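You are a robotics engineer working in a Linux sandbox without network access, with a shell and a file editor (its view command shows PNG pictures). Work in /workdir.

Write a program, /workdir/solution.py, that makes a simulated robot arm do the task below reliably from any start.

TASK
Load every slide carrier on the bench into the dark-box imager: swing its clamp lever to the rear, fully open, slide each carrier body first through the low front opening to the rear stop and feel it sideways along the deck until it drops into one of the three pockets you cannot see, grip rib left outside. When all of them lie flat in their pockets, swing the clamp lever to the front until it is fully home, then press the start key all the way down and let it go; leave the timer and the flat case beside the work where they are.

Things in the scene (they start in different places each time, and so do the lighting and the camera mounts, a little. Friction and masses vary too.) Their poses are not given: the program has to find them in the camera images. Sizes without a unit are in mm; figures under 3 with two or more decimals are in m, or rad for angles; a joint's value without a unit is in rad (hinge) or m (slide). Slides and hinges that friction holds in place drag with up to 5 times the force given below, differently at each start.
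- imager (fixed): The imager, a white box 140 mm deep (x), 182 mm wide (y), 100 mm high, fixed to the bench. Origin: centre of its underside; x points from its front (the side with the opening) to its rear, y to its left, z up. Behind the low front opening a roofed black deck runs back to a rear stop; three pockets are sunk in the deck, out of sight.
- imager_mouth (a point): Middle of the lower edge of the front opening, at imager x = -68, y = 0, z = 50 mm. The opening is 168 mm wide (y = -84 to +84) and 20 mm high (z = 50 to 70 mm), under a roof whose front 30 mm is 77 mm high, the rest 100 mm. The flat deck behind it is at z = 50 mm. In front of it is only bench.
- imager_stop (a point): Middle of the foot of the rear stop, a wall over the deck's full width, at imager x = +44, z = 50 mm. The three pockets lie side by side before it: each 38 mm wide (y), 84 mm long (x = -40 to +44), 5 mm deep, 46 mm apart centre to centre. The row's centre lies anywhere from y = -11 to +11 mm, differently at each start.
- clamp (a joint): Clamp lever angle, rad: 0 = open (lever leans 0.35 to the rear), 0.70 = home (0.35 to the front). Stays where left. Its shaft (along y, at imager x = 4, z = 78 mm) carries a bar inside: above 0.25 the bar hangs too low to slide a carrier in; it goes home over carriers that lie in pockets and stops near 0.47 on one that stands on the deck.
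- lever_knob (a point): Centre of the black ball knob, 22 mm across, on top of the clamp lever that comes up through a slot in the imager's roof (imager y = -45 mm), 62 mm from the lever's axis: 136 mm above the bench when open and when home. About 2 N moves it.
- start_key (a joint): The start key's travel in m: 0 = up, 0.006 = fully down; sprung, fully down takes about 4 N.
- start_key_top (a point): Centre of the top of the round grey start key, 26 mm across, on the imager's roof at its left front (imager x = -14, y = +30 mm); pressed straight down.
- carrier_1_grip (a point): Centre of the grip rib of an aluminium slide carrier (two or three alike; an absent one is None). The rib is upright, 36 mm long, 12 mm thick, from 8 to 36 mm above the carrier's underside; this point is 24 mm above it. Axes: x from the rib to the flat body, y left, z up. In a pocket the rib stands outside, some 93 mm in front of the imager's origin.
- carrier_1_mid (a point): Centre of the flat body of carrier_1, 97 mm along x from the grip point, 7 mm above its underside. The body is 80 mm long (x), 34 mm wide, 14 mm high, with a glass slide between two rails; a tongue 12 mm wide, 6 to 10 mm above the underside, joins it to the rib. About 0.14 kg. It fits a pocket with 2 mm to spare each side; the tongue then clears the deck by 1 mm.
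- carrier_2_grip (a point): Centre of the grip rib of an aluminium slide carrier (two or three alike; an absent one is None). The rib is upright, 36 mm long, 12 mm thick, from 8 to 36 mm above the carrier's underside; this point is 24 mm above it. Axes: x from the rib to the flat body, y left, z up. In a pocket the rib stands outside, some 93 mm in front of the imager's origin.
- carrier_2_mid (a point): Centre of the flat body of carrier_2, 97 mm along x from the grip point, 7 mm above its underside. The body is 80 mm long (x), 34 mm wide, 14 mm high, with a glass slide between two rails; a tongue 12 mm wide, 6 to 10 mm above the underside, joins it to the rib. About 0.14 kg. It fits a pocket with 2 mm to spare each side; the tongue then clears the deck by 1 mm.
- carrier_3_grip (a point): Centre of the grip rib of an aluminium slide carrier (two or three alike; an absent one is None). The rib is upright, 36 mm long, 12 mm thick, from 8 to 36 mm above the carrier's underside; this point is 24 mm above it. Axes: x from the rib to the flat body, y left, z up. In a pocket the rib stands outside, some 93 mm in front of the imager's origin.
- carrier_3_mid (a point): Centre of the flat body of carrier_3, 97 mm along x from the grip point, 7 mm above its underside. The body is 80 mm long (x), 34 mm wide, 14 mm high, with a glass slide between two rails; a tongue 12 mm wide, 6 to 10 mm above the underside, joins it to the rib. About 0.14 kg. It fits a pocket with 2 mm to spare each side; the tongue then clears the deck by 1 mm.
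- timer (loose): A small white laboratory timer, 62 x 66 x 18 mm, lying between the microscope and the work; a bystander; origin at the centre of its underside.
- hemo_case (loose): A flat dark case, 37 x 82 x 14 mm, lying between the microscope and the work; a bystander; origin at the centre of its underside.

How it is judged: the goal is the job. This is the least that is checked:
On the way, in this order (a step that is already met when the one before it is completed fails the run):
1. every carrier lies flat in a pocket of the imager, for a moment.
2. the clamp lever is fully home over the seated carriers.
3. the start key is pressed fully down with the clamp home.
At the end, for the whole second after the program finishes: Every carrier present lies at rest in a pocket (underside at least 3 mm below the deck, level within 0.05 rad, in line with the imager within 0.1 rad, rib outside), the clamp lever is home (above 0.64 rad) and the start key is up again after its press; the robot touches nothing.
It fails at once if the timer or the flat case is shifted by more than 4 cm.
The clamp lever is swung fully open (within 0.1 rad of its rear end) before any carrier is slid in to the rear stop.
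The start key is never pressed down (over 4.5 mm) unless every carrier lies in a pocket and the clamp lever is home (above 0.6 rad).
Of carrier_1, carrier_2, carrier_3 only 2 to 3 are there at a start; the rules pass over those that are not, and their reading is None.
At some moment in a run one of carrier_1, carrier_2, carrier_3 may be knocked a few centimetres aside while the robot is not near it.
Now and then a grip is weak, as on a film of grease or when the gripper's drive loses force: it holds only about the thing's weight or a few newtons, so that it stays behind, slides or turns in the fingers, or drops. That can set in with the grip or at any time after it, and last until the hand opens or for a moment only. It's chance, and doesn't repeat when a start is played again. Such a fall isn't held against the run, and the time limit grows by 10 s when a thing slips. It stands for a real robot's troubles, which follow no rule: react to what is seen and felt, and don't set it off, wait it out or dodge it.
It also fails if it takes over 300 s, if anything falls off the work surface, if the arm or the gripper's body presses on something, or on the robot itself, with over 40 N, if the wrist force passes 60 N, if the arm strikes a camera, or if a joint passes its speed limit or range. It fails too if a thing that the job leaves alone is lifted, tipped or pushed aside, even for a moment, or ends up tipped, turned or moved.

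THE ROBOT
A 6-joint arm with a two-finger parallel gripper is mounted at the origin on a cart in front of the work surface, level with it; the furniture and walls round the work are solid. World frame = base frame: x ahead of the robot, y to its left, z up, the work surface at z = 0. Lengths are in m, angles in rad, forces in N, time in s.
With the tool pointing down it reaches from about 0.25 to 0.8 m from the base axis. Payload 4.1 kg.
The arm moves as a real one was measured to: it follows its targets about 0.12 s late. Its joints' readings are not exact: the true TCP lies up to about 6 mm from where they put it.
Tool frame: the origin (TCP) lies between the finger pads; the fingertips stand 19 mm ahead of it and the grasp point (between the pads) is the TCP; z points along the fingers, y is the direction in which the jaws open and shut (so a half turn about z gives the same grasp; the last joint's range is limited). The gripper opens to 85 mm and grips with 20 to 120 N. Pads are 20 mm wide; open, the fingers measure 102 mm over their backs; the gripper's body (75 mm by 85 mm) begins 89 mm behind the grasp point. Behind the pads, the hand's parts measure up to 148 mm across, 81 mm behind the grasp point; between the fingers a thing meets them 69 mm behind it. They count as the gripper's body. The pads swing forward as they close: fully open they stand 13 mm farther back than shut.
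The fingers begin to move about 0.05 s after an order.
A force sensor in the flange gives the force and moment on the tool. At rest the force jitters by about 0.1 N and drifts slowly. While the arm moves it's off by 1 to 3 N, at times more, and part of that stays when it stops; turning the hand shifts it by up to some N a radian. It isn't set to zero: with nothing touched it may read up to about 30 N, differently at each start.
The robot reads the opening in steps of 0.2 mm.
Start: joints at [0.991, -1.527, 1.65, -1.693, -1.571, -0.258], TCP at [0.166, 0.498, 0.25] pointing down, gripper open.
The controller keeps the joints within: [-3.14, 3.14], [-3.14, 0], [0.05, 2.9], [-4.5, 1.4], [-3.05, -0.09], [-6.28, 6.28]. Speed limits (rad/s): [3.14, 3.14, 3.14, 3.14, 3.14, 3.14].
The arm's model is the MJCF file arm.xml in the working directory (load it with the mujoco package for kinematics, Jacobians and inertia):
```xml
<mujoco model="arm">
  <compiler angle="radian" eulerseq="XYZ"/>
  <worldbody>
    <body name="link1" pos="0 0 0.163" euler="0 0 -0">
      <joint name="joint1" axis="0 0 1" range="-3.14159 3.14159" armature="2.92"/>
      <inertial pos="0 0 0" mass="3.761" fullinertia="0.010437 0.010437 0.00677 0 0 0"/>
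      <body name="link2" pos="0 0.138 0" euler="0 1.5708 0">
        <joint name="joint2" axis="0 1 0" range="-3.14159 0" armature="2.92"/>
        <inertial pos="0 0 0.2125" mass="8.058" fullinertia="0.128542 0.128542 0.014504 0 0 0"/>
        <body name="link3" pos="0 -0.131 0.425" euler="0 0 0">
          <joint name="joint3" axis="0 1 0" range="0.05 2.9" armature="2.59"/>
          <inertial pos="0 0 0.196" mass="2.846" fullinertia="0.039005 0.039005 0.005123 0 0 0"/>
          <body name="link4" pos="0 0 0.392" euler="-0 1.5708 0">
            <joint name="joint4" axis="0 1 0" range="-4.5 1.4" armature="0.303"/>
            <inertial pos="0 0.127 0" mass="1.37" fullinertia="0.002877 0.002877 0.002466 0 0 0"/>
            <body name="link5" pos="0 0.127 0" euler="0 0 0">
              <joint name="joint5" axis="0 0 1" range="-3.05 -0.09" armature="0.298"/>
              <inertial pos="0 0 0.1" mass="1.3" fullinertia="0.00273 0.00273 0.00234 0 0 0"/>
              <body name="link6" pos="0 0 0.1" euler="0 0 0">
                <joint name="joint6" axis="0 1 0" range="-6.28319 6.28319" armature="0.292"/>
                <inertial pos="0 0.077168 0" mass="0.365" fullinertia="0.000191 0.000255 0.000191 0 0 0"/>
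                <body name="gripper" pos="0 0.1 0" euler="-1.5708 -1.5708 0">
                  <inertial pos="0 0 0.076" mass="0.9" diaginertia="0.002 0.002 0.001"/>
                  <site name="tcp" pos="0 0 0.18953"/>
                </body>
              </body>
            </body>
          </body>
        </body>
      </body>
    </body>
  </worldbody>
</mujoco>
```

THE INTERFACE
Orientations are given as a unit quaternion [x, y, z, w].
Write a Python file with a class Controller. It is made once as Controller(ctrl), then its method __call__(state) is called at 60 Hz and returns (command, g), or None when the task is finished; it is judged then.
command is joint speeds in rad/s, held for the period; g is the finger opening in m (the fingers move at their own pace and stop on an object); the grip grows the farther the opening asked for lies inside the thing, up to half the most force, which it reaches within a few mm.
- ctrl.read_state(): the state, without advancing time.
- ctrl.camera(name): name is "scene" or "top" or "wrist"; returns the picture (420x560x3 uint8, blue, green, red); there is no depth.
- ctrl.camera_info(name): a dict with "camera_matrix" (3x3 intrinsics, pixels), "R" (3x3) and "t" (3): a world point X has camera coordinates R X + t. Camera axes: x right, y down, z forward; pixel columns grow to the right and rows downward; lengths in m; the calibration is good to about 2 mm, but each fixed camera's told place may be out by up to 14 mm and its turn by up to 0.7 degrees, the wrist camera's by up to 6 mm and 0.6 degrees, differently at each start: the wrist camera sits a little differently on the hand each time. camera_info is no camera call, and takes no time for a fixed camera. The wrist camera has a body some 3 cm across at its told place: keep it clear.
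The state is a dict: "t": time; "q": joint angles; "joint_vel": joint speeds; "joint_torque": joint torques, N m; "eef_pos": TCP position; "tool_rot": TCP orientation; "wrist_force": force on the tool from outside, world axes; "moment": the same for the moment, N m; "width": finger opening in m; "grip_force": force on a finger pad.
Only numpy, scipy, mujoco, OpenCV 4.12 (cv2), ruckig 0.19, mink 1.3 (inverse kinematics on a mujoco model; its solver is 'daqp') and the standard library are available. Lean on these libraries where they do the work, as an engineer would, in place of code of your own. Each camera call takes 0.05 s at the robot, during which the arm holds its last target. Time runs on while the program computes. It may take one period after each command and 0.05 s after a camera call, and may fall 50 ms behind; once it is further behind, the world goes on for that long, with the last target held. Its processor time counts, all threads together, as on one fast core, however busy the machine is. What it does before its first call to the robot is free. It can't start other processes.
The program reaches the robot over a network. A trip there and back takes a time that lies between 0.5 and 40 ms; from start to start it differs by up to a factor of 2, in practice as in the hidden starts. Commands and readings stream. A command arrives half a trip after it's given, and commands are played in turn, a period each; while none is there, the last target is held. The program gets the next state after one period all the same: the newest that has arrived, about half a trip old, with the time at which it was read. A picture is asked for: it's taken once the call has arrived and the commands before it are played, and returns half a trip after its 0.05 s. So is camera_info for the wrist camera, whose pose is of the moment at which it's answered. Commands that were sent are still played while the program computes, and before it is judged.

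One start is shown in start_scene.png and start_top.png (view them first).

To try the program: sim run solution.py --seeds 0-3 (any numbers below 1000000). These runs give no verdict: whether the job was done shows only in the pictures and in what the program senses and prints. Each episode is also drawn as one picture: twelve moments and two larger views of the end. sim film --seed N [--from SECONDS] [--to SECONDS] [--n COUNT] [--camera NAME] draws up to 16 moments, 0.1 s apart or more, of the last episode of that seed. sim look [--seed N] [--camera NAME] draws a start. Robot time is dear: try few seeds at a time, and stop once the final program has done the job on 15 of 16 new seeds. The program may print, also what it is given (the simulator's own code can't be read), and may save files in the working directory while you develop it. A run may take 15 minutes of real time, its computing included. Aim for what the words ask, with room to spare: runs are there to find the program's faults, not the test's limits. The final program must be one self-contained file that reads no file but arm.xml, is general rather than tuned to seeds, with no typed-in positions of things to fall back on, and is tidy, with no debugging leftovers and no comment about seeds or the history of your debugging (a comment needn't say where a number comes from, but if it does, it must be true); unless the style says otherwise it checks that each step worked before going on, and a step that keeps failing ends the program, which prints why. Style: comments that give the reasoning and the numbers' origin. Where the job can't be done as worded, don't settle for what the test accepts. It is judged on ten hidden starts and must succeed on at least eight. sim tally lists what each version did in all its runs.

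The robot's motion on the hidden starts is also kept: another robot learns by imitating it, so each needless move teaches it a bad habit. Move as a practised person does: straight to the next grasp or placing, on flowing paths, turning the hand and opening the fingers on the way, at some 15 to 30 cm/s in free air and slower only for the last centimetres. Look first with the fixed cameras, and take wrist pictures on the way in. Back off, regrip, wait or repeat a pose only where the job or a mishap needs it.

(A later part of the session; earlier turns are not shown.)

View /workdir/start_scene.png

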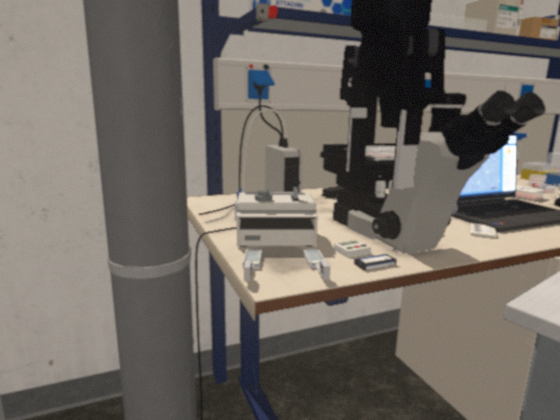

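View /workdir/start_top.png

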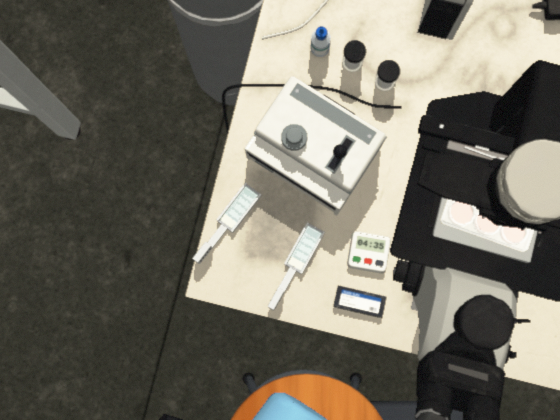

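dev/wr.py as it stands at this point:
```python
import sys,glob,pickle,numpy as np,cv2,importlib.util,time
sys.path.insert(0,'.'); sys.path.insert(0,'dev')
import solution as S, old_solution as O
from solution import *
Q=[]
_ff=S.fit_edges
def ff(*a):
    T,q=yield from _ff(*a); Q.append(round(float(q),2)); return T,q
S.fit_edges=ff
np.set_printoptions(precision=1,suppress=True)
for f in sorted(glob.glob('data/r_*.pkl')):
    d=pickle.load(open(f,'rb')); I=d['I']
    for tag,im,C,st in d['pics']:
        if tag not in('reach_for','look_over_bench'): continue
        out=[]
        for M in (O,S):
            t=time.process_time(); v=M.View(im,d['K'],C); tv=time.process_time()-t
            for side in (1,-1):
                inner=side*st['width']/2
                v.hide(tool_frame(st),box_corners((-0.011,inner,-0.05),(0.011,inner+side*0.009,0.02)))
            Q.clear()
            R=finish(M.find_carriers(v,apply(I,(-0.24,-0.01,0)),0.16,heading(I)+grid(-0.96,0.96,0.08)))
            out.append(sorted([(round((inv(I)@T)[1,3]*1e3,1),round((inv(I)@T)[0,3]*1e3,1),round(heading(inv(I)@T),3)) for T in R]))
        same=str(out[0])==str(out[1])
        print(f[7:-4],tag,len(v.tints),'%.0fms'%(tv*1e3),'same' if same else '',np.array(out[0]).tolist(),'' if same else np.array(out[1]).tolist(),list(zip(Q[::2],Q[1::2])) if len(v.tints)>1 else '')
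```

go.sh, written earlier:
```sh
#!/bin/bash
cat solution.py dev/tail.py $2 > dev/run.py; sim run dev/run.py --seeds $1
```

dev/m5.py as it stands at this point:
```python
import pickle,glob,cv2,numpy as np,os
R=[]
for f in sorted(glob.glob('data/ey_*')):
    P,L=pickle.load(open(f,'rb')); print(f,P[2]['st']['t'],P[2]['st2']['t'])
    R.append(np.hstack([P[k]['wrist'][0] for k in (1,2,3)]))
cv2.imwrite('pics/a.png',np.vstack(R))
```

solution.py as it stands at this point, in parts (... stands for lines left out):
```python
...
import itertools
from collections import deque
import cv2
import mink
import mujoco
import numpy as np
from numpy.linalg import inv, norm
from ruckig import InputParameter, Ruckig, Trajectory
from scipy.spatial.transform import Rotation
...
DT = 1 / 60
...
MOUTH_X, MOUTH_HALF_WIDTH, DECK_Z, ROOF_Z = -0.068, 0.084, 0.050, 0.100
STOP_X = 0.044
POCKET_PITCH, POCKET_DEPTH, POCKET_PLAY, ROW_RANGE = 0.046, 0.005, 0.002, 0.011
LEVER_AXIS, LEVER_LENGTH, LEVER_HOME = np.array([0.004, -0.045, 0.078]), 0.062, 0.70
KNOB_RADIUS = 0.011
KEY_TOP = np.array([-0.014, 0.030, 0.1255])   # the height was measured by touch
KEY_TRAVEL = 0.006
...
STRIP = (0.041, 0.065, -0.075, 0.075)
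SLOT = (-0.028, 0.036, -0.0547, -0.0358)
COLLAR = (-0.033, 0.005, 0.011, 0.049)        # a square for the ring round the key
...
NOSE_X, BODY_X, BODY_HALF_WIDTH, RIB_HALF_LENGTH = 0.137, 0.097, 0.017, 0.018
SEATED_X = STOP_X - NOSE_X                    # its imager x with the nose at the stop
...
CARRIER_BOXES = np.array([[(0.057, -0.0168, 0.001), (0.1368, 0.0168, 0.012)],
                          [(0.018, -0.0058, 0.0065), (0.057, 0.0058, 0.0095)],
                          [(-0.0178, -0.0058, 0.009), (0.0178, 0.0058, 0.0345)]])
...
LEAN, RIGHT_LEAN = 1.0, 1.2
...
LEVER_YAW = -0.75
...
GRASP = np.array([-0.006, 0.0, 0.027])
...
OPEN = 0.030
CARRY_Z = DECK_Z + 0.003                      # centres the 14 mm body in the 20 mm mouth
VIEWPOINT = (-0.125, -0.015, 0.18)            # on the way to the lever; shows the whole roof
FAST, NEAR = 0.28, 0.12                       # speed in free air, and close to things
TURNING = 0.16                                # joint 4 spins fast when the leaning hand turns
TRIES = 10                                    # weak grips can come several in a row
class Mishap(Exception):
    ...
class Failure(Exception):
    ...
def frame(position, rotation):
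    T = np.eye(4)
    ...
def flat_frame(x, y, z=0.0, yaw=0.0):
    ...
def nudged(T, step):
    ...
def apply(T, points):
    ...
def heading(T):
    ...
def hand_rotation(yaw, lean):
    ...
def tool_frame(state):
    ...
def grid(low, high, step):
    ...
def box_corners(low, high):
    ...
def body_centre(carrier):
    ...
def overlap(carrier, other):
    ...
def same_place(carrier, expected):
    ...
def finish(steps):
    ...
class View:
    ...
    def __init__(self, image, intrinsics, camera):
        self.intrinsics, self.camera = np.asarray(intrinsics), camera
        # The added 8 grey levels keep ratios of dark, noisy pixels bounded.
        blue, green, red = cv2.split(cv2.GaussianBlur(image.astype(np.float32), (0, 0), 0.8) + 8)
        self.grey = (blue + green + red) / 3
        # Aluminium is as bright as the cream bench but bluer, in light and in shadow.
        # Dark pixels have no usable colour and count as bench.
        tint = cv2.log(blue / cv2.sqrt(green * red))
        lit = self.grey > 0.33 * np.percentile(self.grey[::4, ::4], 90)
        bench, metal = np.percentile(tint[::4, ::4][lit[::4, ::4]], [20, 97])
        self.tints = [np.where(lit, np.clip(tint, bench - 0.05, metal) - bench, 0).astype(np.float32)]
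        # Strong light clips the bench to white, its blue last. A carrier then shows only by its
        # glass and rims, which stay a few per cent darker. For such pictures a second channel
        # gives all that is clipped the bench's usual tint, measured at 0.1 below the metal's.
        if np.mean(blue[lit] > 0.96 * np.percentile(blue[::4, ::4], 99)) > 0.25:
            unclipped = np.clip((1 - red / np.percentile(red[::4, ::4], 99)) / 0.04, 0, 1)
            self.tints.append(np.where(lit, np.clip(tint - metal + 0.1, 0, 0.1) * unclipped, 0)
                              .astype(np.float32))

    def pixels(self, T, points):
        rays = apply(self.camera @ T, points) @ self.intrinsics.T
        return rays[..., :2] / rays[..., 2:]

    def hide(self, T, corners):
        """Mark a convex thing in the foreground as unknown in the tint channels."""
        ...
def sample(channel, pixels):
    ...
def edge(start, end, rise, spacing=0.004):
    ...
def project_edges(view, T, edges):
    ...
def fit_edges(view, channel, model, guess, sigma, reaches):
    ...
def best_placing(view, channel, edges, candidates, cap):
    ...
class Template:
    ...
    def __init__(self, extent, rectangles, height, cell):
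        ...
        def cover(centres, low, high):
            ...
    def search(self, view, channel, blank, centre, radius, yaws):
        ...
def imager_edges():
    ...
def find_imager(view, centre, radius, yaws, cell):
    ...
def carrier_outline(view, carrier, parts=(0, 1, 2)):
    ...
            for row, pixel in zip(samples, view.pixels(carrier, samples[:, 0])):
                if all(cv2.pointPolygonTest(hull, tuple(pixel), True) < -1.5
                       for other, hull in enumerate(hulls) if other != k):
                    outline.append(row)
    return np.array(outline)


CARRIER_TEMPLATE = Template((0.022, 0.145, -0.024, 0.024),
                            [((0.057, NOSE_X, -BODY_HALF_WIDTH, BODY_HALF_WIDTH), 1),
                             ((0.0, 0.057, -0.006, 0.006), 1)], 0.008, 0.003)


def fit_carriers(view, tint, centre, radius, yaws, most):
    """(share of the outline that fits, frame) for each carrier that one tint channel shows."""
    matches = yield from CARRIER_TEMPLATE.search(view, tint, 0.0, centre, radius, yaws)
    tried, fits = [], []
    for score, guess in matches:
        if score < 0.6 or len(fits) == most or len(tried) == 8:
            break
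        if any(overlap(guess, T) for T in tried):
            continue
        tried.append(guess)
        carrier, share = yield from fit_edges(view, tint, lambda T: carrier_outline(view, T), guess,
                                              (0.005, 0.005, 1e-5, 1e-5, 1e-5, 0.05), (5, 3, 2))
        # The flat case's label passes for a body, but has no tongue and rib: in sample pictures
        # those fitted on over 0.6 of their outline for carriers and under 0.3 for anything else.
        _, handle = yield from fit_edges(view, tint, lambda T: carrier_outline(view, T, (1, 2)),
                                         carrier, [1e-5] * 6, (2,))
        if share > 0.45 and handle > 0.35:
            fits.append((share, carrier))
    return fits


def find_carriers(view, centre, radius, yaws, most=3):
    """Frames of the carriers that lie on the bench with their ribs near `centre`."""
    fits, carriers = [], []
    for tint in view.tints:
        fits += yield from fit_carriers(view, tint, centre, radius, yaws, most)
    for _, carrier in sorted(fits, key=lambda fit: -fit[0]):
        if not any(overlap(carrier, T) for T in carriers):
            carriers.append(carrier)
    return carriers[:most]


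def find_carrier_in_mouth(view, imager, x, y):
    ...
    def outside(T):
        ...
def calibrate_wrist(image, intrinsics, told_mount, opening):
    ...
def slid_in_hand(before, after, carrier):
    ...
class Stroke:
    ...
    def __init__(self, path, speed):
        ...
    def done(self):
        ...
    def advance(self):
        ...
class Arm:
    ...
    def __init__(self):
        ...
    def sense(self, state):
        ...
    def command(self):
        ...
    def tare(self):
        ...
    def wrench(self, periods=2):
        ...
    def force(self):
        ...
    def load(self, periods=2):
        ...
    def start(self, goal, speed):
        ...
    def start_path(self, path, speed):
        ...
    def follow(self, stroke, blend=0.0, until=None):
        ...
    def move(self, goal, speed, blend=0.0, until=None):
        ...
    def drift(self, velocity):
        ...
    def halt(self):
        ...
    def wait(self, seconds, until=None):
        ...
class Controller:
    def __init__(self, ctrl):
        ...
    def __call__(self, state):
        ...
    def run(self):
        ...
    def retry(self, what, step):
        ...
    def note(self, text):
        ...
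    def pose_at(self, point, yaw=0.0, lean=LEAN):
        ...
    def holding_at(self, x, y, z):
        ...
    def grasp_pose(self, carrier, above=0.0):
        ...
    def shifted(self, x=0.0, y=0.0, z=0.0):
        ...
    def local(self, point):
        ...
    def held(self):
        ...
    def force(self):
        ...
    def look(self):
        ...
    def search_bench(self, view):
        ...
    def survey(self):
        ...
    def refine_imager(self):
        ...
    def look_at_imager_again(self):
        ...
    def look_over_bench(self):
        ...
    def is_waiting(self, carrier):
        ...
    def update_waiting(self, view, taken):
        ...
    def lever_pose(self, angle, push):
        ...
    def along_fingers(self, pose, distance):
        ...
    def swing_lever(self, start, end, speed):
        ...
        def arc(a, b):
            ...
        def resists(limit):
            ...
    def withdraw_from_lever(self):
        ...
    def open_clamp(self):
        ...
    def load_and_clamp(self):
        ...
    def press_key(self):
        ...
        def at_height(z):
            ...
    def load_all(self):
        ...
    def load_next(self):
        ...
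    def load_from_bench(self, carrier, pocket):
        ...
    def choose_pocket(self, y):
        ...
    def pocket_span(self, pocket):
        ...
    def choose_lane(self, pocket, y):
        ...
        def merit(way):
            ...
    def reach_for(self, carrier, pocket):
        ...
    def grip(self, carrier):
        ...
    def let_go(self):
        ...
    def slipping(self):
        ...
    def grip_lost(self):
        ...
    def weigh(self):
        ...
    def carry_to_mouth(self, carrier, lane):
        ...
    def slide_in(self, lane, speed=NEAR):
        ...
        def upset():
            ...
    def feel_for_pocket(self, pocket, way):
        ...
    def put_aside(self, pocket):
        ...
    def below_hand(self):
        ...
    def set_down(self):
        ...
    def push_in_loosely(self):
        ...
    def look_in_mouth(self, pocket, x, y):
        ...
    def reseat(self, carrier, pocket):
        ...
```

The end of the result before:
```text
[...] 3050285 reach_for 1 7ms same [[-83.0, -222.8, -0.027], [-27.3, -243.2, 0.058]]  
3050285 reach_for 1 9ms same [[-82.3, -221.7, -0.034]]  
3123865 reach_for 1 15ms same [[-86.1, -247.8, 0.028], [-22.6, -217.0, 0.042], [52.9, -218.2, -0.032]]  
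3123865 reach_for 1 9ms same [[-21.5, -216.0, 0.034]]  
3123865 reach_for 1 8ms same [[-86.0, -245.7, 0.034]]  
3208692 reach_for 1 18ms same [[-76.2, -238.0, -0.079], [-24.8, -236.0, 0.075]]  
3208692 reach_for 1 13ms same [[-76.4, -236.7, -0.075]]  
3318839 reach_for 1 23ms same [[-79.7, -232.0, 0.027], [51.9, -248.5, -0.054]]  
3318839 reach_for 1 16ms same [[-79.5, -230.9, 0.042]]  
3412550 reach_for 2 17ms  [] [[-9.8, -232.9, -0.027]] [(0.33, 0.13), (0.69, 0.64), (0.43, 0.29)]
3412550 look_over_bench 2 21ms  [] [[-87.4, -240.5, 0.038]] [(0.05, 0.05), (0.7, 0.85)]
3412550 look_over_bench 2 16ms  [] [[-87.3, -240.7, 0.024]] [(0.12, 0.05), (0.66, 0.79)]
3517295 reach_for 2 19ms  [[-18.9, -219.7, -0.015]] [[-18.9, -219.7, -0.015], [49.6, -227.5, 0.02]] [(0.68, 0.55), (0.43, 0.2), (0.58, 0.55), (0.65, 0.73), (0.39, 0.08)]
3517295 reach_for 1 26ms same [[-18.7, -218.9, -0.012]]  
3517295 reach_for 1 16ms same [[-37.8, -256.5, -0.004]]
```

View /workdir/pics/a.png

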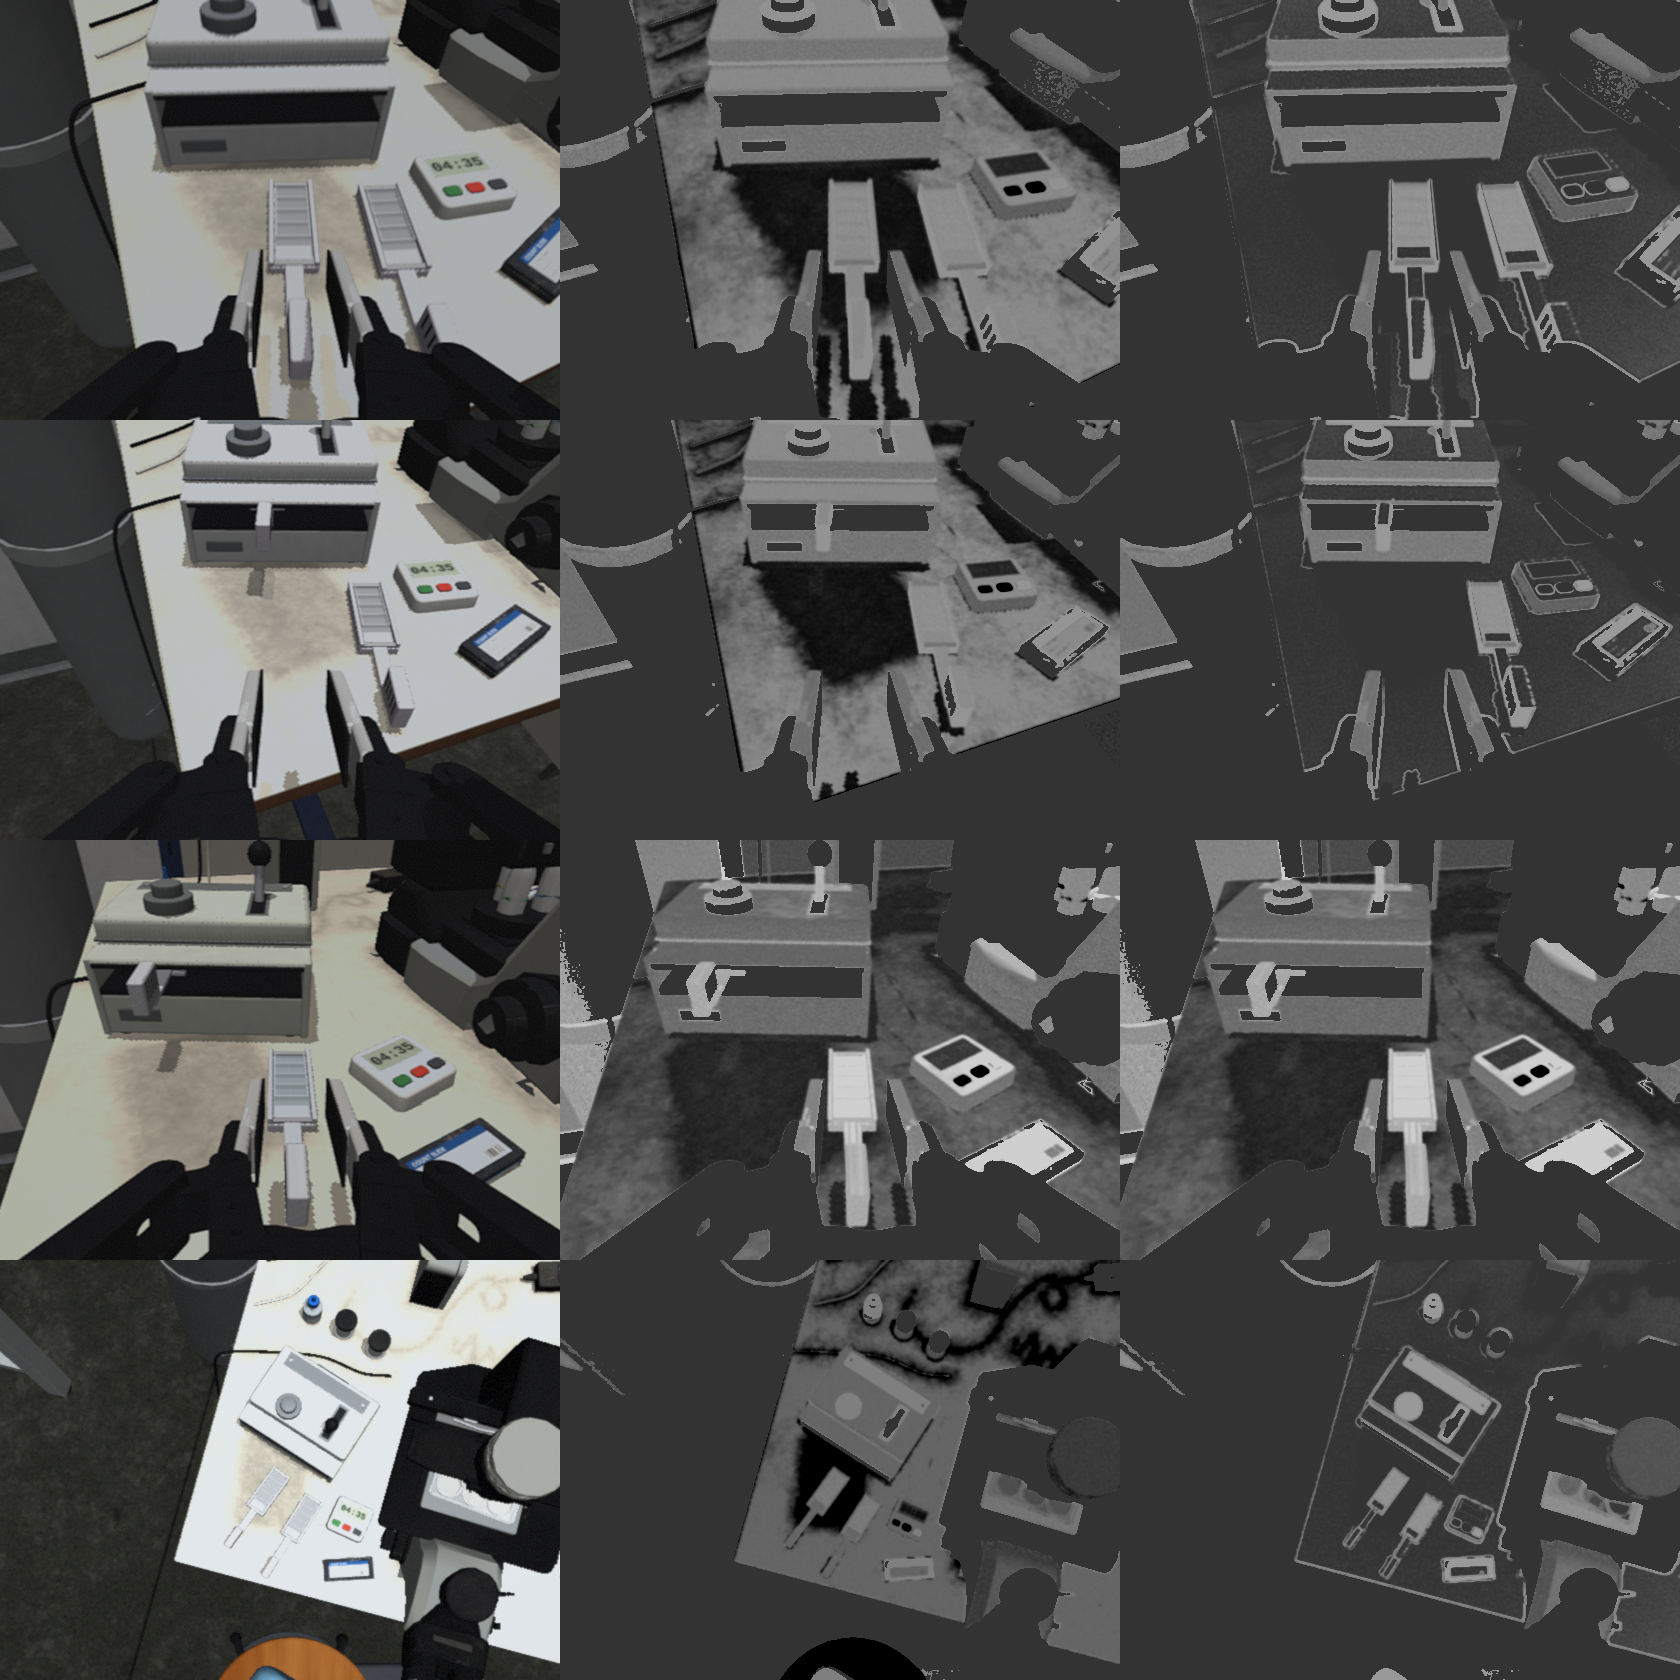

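```bash
cd /workdir && python - <<'E'
s=open('solution.py').read()
a=s[s.index("CARRIER_TEMPLATE = Template"):s.index("    tried, fits = [], []")]
b='''BODY, TONGUE = (0.057, NOSE_X, -BODY_HALF_WIDTH, BODY_HALF_WIDTH), (0.0, 0.057, -0.006, 0.006)
LABEL = (0.061, 0.072, -0.011, 0.011)         # the slide's white end, measured in pictures
# One for each tint channel: in the second the label is blank, and the tongue only two rims.
CARRIER_TEMPLATES = [Template((0.022, 0.145, -0.024, 0.024), rectangles, 0.008, 0.003) for rectangles
                     in ([(BODY, 1), (TONGUE, 1)], [(BODY, 1), (LABEL, -1), (TONGUE, 0.4)])]


def fit_carriers(view, tint, matches, most):
    """(share of the outline that fits, frame) for those template matches that are carriers."""
'''
s=s.replace(a,b)
a='''    for tint in view.tints:
        fits += yield from fit_carriers(view, tint, centre, radius, yaws, most)
'''
b='''    for tint, template in zip(view.tints, CARRIER_TEMPLATES):
        matches = yield from template.search(view, tint, 0.0, centre, radius, yaws)
        fits += yield from fit_carriers(view, tint, matches, most)
'''
assert a in s; s=s.replace(a,b)
open('solution.py','w').write(s)
E
python dev/top.py | egrep '^(103|105|114|115|120|136|137|118|142|143|32|c0|c1|c6|c7) '; python dev/wr.py | grep ' 2 '
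python - <<'E'
import sys,pickle,numpy as np,cv2
sys.path.insert(0,'.')
from solution import *
rows=[]
for f,k in (('3412550',1),('3412550',4),('3517295',1)):
    d=pickle.load(open('data/r_%s.pkl'%f,'rb')); I=d['I']; _,im,C,st=d['pics'][k]; v=View(im,d['K'],C)
    m=finish(CARRIER_TEMPLATES[1].search(v,v.tints[1],0.0,apply(I,(-0.24,-0.01,0)),0.16,heading(I)+grid(-0.96,0.96,0.08)))
    u=[]
    for s,g in m:
        if not any(overlap(g,T) for _,T in u): u.append((s,g))
    print([(round(s,2),((inv(I)@g)[:2,3]*1e3).round(),round(heading(inv(I)@g),2)) for s,g in u[:3]])
    t=cv2.cvtColor(((v.tints[1]+0.05)/0.25*255).clip(0,255).astype(np.uint8),8); t=cv2.resize(t,None,fx=2,fy=2); im=cv2.resize(im,None,fx=2,fy=2)
    for s,g in u[:2]:
        T,q=finish(fit_edges(v,v.tints[1],lambda T:carrier_outline(v,T),g,(0.005,0.005,1e-5,1e-5,1e-5,0.05),(5,3,2)))
        for p in v.pixels(T,carrier_outline(v,T)[:,0]):
            for a in (t,im): cv2.circle(a,tuple((2*p+.5).round().astype(int)),1,(0,0,255))
        for p in v.pixels(T,box_corners((0.061,-0.011,0.012),(0.072,0.011,0.012))): cv2.circle(t,tuple((2*p+.5).round().astype(int)),1,(0,255,0))
    rows.append(np.hstack([im[280:800,250:1050],t[280:800,250:1050]]))
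cv2.imwrite('pics/a.png',np.vstack(rows))
E
```

View /workdir/pics/a.png

```text
103 1 2  | over: old 1 new 2 [0.1 2.9] 
105 1 2  | over: old 0 new 2 [3.2 0.4] 
114 2 2 [(0.93, 0.81), (0.76, 0.7), (0.86, 0.85), (0.88, 0.96), (0.26, 0.28)] | over: old 1 new 1 [0.7] ('BAD', [(0.77, 0.72), (0.23, 0.17)])
115 2 2 [(0.75, 0.79), (0.83, 0.76), (0.54, 0.06), (0.84, 0.62), (0.9, 0.91)] | over: old 0 new 0 [] ('BAD', [(0.54, 0.35), (0.26, 0.0)])
118 1 3  | over: old 3 new 3 [0.2 1.1 0.3] 
120 1 2  | over: old 1 new 1 [0.7] ('BAD', [(0.8, 0.79), (0.72, 0.77), (0.38, 0.45), (0.17, 0.16), (0.47, 0.0)])
136 1 2  | over: old 1 new 1 [0.9] ('BAD', [(0.71, 0.55), (0.51, 0.06), (0.38, 0.45), (0.17, 0.04)])
137 1 2  | over: old 1 new 1 [0.1] ('BAD', [(0.92, 0.87), (0.7, 0.49), (0.52, 0.2)])
142 1 3  | over: old 1 new 1 [0.5] ('BAD', [(0.88, 0.72), (0.71, 0.43), (0.58, 0.3), (0.41, 0.25), (0.22, 0.0)])
143 1 3  | over: old 1 new 1 [0.6] ('BAD', [(0.8, 0.68), (0.55, 0.28), (0.55, 0.34), (0.28, 0.19)])
32 2 2 [(0.75, 0.75), (0.82, 0.75), (0.55, 0.4), (0.09, 0.02)] | over: old 1 new 2 [0.8 0.4] 
c0 2 3 [(0.84, 0.72), (0.91, 0.83), (0.83, 0.79), (0.9, 0.77), (0.82, 0.79), (0.93, 0.89)] | over: old 2 new 3 [0.9 1.7 3.1] 
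c1 1 3  | over: old 2 new 3 [0.4 1.5 1.4] 
c6 1 2  | over: old 1 new 1 [0.4] ('BAD', [(0.84, 0.72), (0.25, 0.09), (0.58, 0.43), (0.44, 0.45)])
c7 1 3  | over: old 2 new 3 [1.1 4.7 3.9] 
3412550 reach_for 2 35ms  [] [[-9.8, -232.9, -0.027]] [(0.33, 0.13), (0.71, 0.64), (0.43, 0.29)]
3412550 look_over_bench 2 20ms  [] [[-87.4, -240.5, 0.038]] [(0.05, 0.05), (0.7, 0.85)]
3412550 look_over_bench 2 26ms  [] [[-87.3, -240.7, 0.024]] [(0.12, 0.05), (0.66, 0.79), (0.12, 0.0)]
3517295 reach_for 2 24ms  [[-18.9, -219.7, -0.015]] [[-18.9, -219.7, -0.015], [49.7, -227.6, 0.02]] [(0.68, 0.55), (0.43, 0.2), (0.58, 0.55), (0.65, 0.77), (0.39, 0.08)]
[(0.86, array([-231.,  -13.]), np.float64(-0.0)), (0.84, array([-240.,  -91.]), np.float64(0.08)), (0.56, array([-139.,   49.]), np.float64(0.32))]
[(0.84, array([-237.,  -85.]), np.float64(-0.0)), (0.6, array([-138.,   42.]), np.float64(-0.24)), (0.57, array([-139.,   49.]), np.float64(0.32))]
[(0.88, array([-219.,  -19.]), np.float64(-0.0)), (0.82, array([-225.,   50.]), np.float64(-0.0)), (0.76, array([-254.,  -72.]), np.float64(-0.08))]
```

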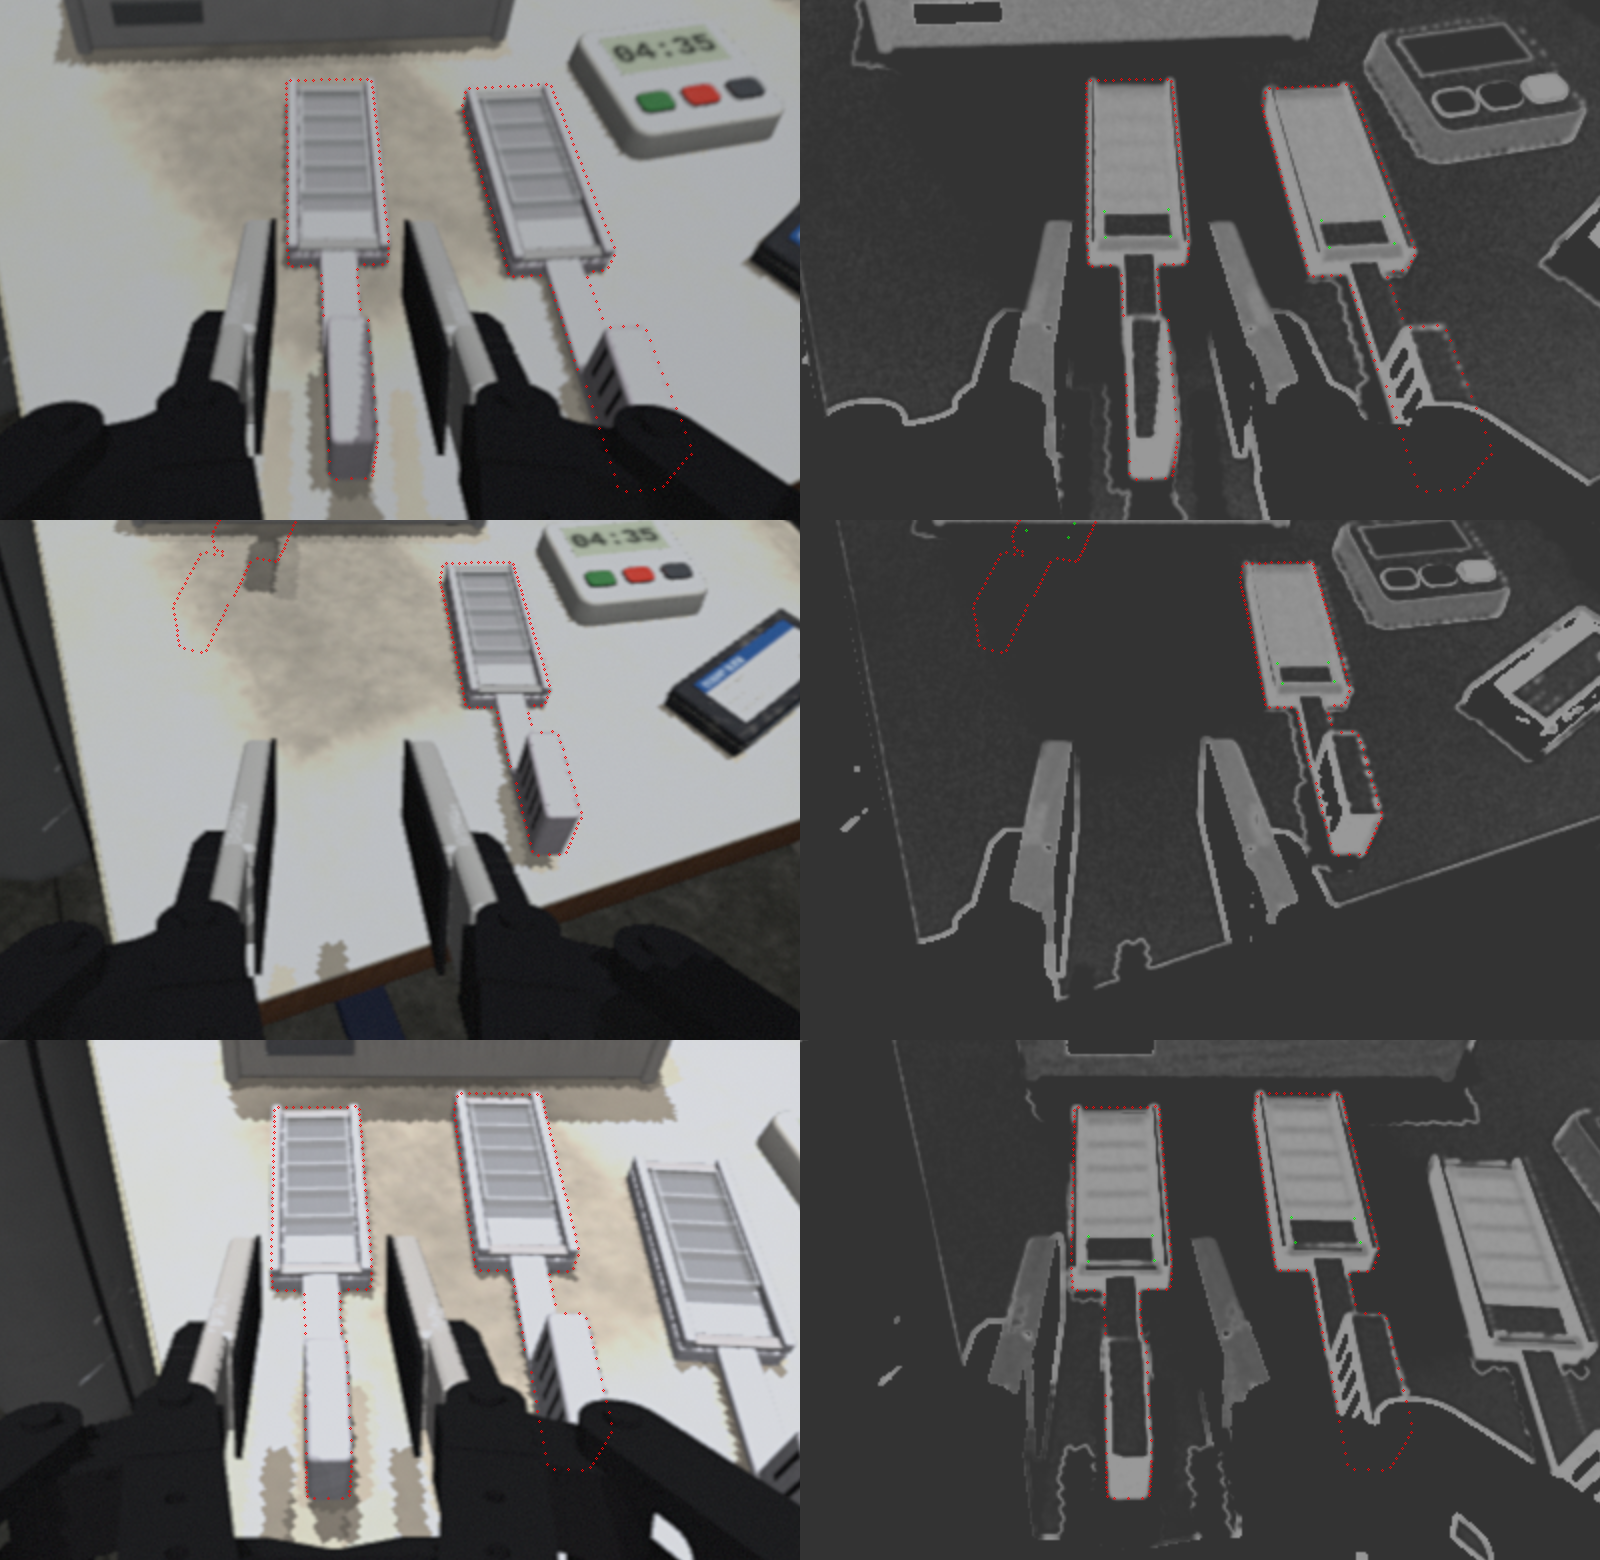

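```bash
cd /workdir && python - <<'E'
s=open('solution.py').read()
a=s[s.index("        # Aluminium is as bright as the cream bench"):s.index("    def pixels(self")]
b='''        # Aluminium is as bright as the cream bench but bluer, in light and in shadow.
        # The bench is put at zero; dark pixels have no usable colour and count as bench.
        tint = cv2.log(blue / cv2.sqrt(green * red))
        some = np.s_[::4, ::4]          # enough pixels for the statistics
        lit = self.grey > 0.33 * np.percentile(self.grey[some], 90)
        bench, metal = np.percentile(tint[some][lit[some]], [20, 97])
        tints = [np.clip(tint, bench - 0.05, metal) - bench]
        # Strong light clips the bench to white, its blue last. A carrier then shows only by its
        # glass and rims, which stay a few per cent darker. For such pictures a second channel
        # gives all that is clipped the bench's usual tint, measured at 0.1 below the metal's.
        if np.mean(blue[some][lit[some]] > 0.96 * np.percentile(blue[some], 99)) > 0.25:
            unclipped = np.clip((1 - red / np.percentile(red[some], 99)) / 0.04, 0, 1)
            tints.append(np.clip(tint - metal + 0.1, 0, 0.1) * unclipped)
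        self.tints = [(channel * lit).astype(np.float32) for channel in tints]

'''
s=s.replace(a,b)
a='''        # those fitted on over 0.6 of their outline for carriers and under 0.3 for anything else.
'''
b='''        # those fitted on under 0.3 of their outline for it, and mostly over 0.6 for a carrier.
'''
assert a in s; s=s.replace(a,b)
open('solution.py','w').write(s)
E
python -m pyflakes solution.py; awk 'length>105{print FILENAME": "FNR": "length}' solution.py; python dev/top.py | awk '{printf "%s:%s ",$1,$3}'; echo; dev/go.sh 32; dev/go.sh 114
```

View /workdir/pics/film_58_31.png

```text
100:2 101:2 102:2 103:2 104:2 105:2 106:2 107:3 108:2 109:3 110:2 111:2 112:2 113:2 114:2 115:2 116:3 117:2 118:3 119:3 120:2 121:3 122:3 123:2 124:2 125:2 126:3 127:3 128:2 129:3 130:2 131:3 132:2 133:2 134:3 135:2 136:2 137:2 138:3 139:3 140:3 141:2 142:3 143:3 144:2 145:2 146:2 147:3 32:2 c0:3 c1:3 c2:3 c3:3 c4:3 c5:3 c6:2 c7:3 c8:2 c9:2 c10:3 c11:3 
seed 32: ran (33.07 s)
  peaks (forces smoothed over 0.04 s; joint_speed as a share of its limit): {'wrist_N': 28.15, 'joint_speed': 0.71}
  printed:
    8.6 s: load a carrier: the grip gave way
       dbg [0.38, 0.02, 0.36, 0.13, 0.7, 0.56, 0.39, 0.27]
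    Done: 2 carriers seated, clamp home, start key pressed.
    /workdir/data/r_3412550.pkl z -1.2 [(-234, -6)] | lever short -0.006 | pick(-233,-10,-0.03) | pick(-234,-9,-0.03) | hang 0.47 stop -0.4 | p0 w1 row 11.2 z 45.3 (2.4s) | pick(-239,-87,0.02) | hang 0.59 stop +0.4 | p-1 w1 row 11.6 z 45.5 (1.3s) | lever short -0.016
seed 32 drawn, picture: /workdir/pics/film_61_32.png
1 run
seed 114: ran (27.07 s)
  peaks (forces smoothed over 0.04 s; joint_speed as a share of its limit): {'wrist_N': 28.42, 'joint_speed': 0.67}
  printed:
    Done: 2 carriers seated, clamp home, start key pressed.
    /workdir/data/r_3100061.pkl z -1.4 [(-222, 55), (-233, -26)] | lever short 0.003 | pick(-221,52,-0.08) | hang 0.49 stop -0.1 | p1 w-1 row 3.9 z 45.1 (1.5s) | pick(-233,-28,0.09) | hang 0.44 stop +1.1 | p-1 w-1 row 4.4 z 45.1 (1.3s) | lever short -0.016
seed 114 drawn, picture: /workdir/pics/film_62_114.png
1 run
```

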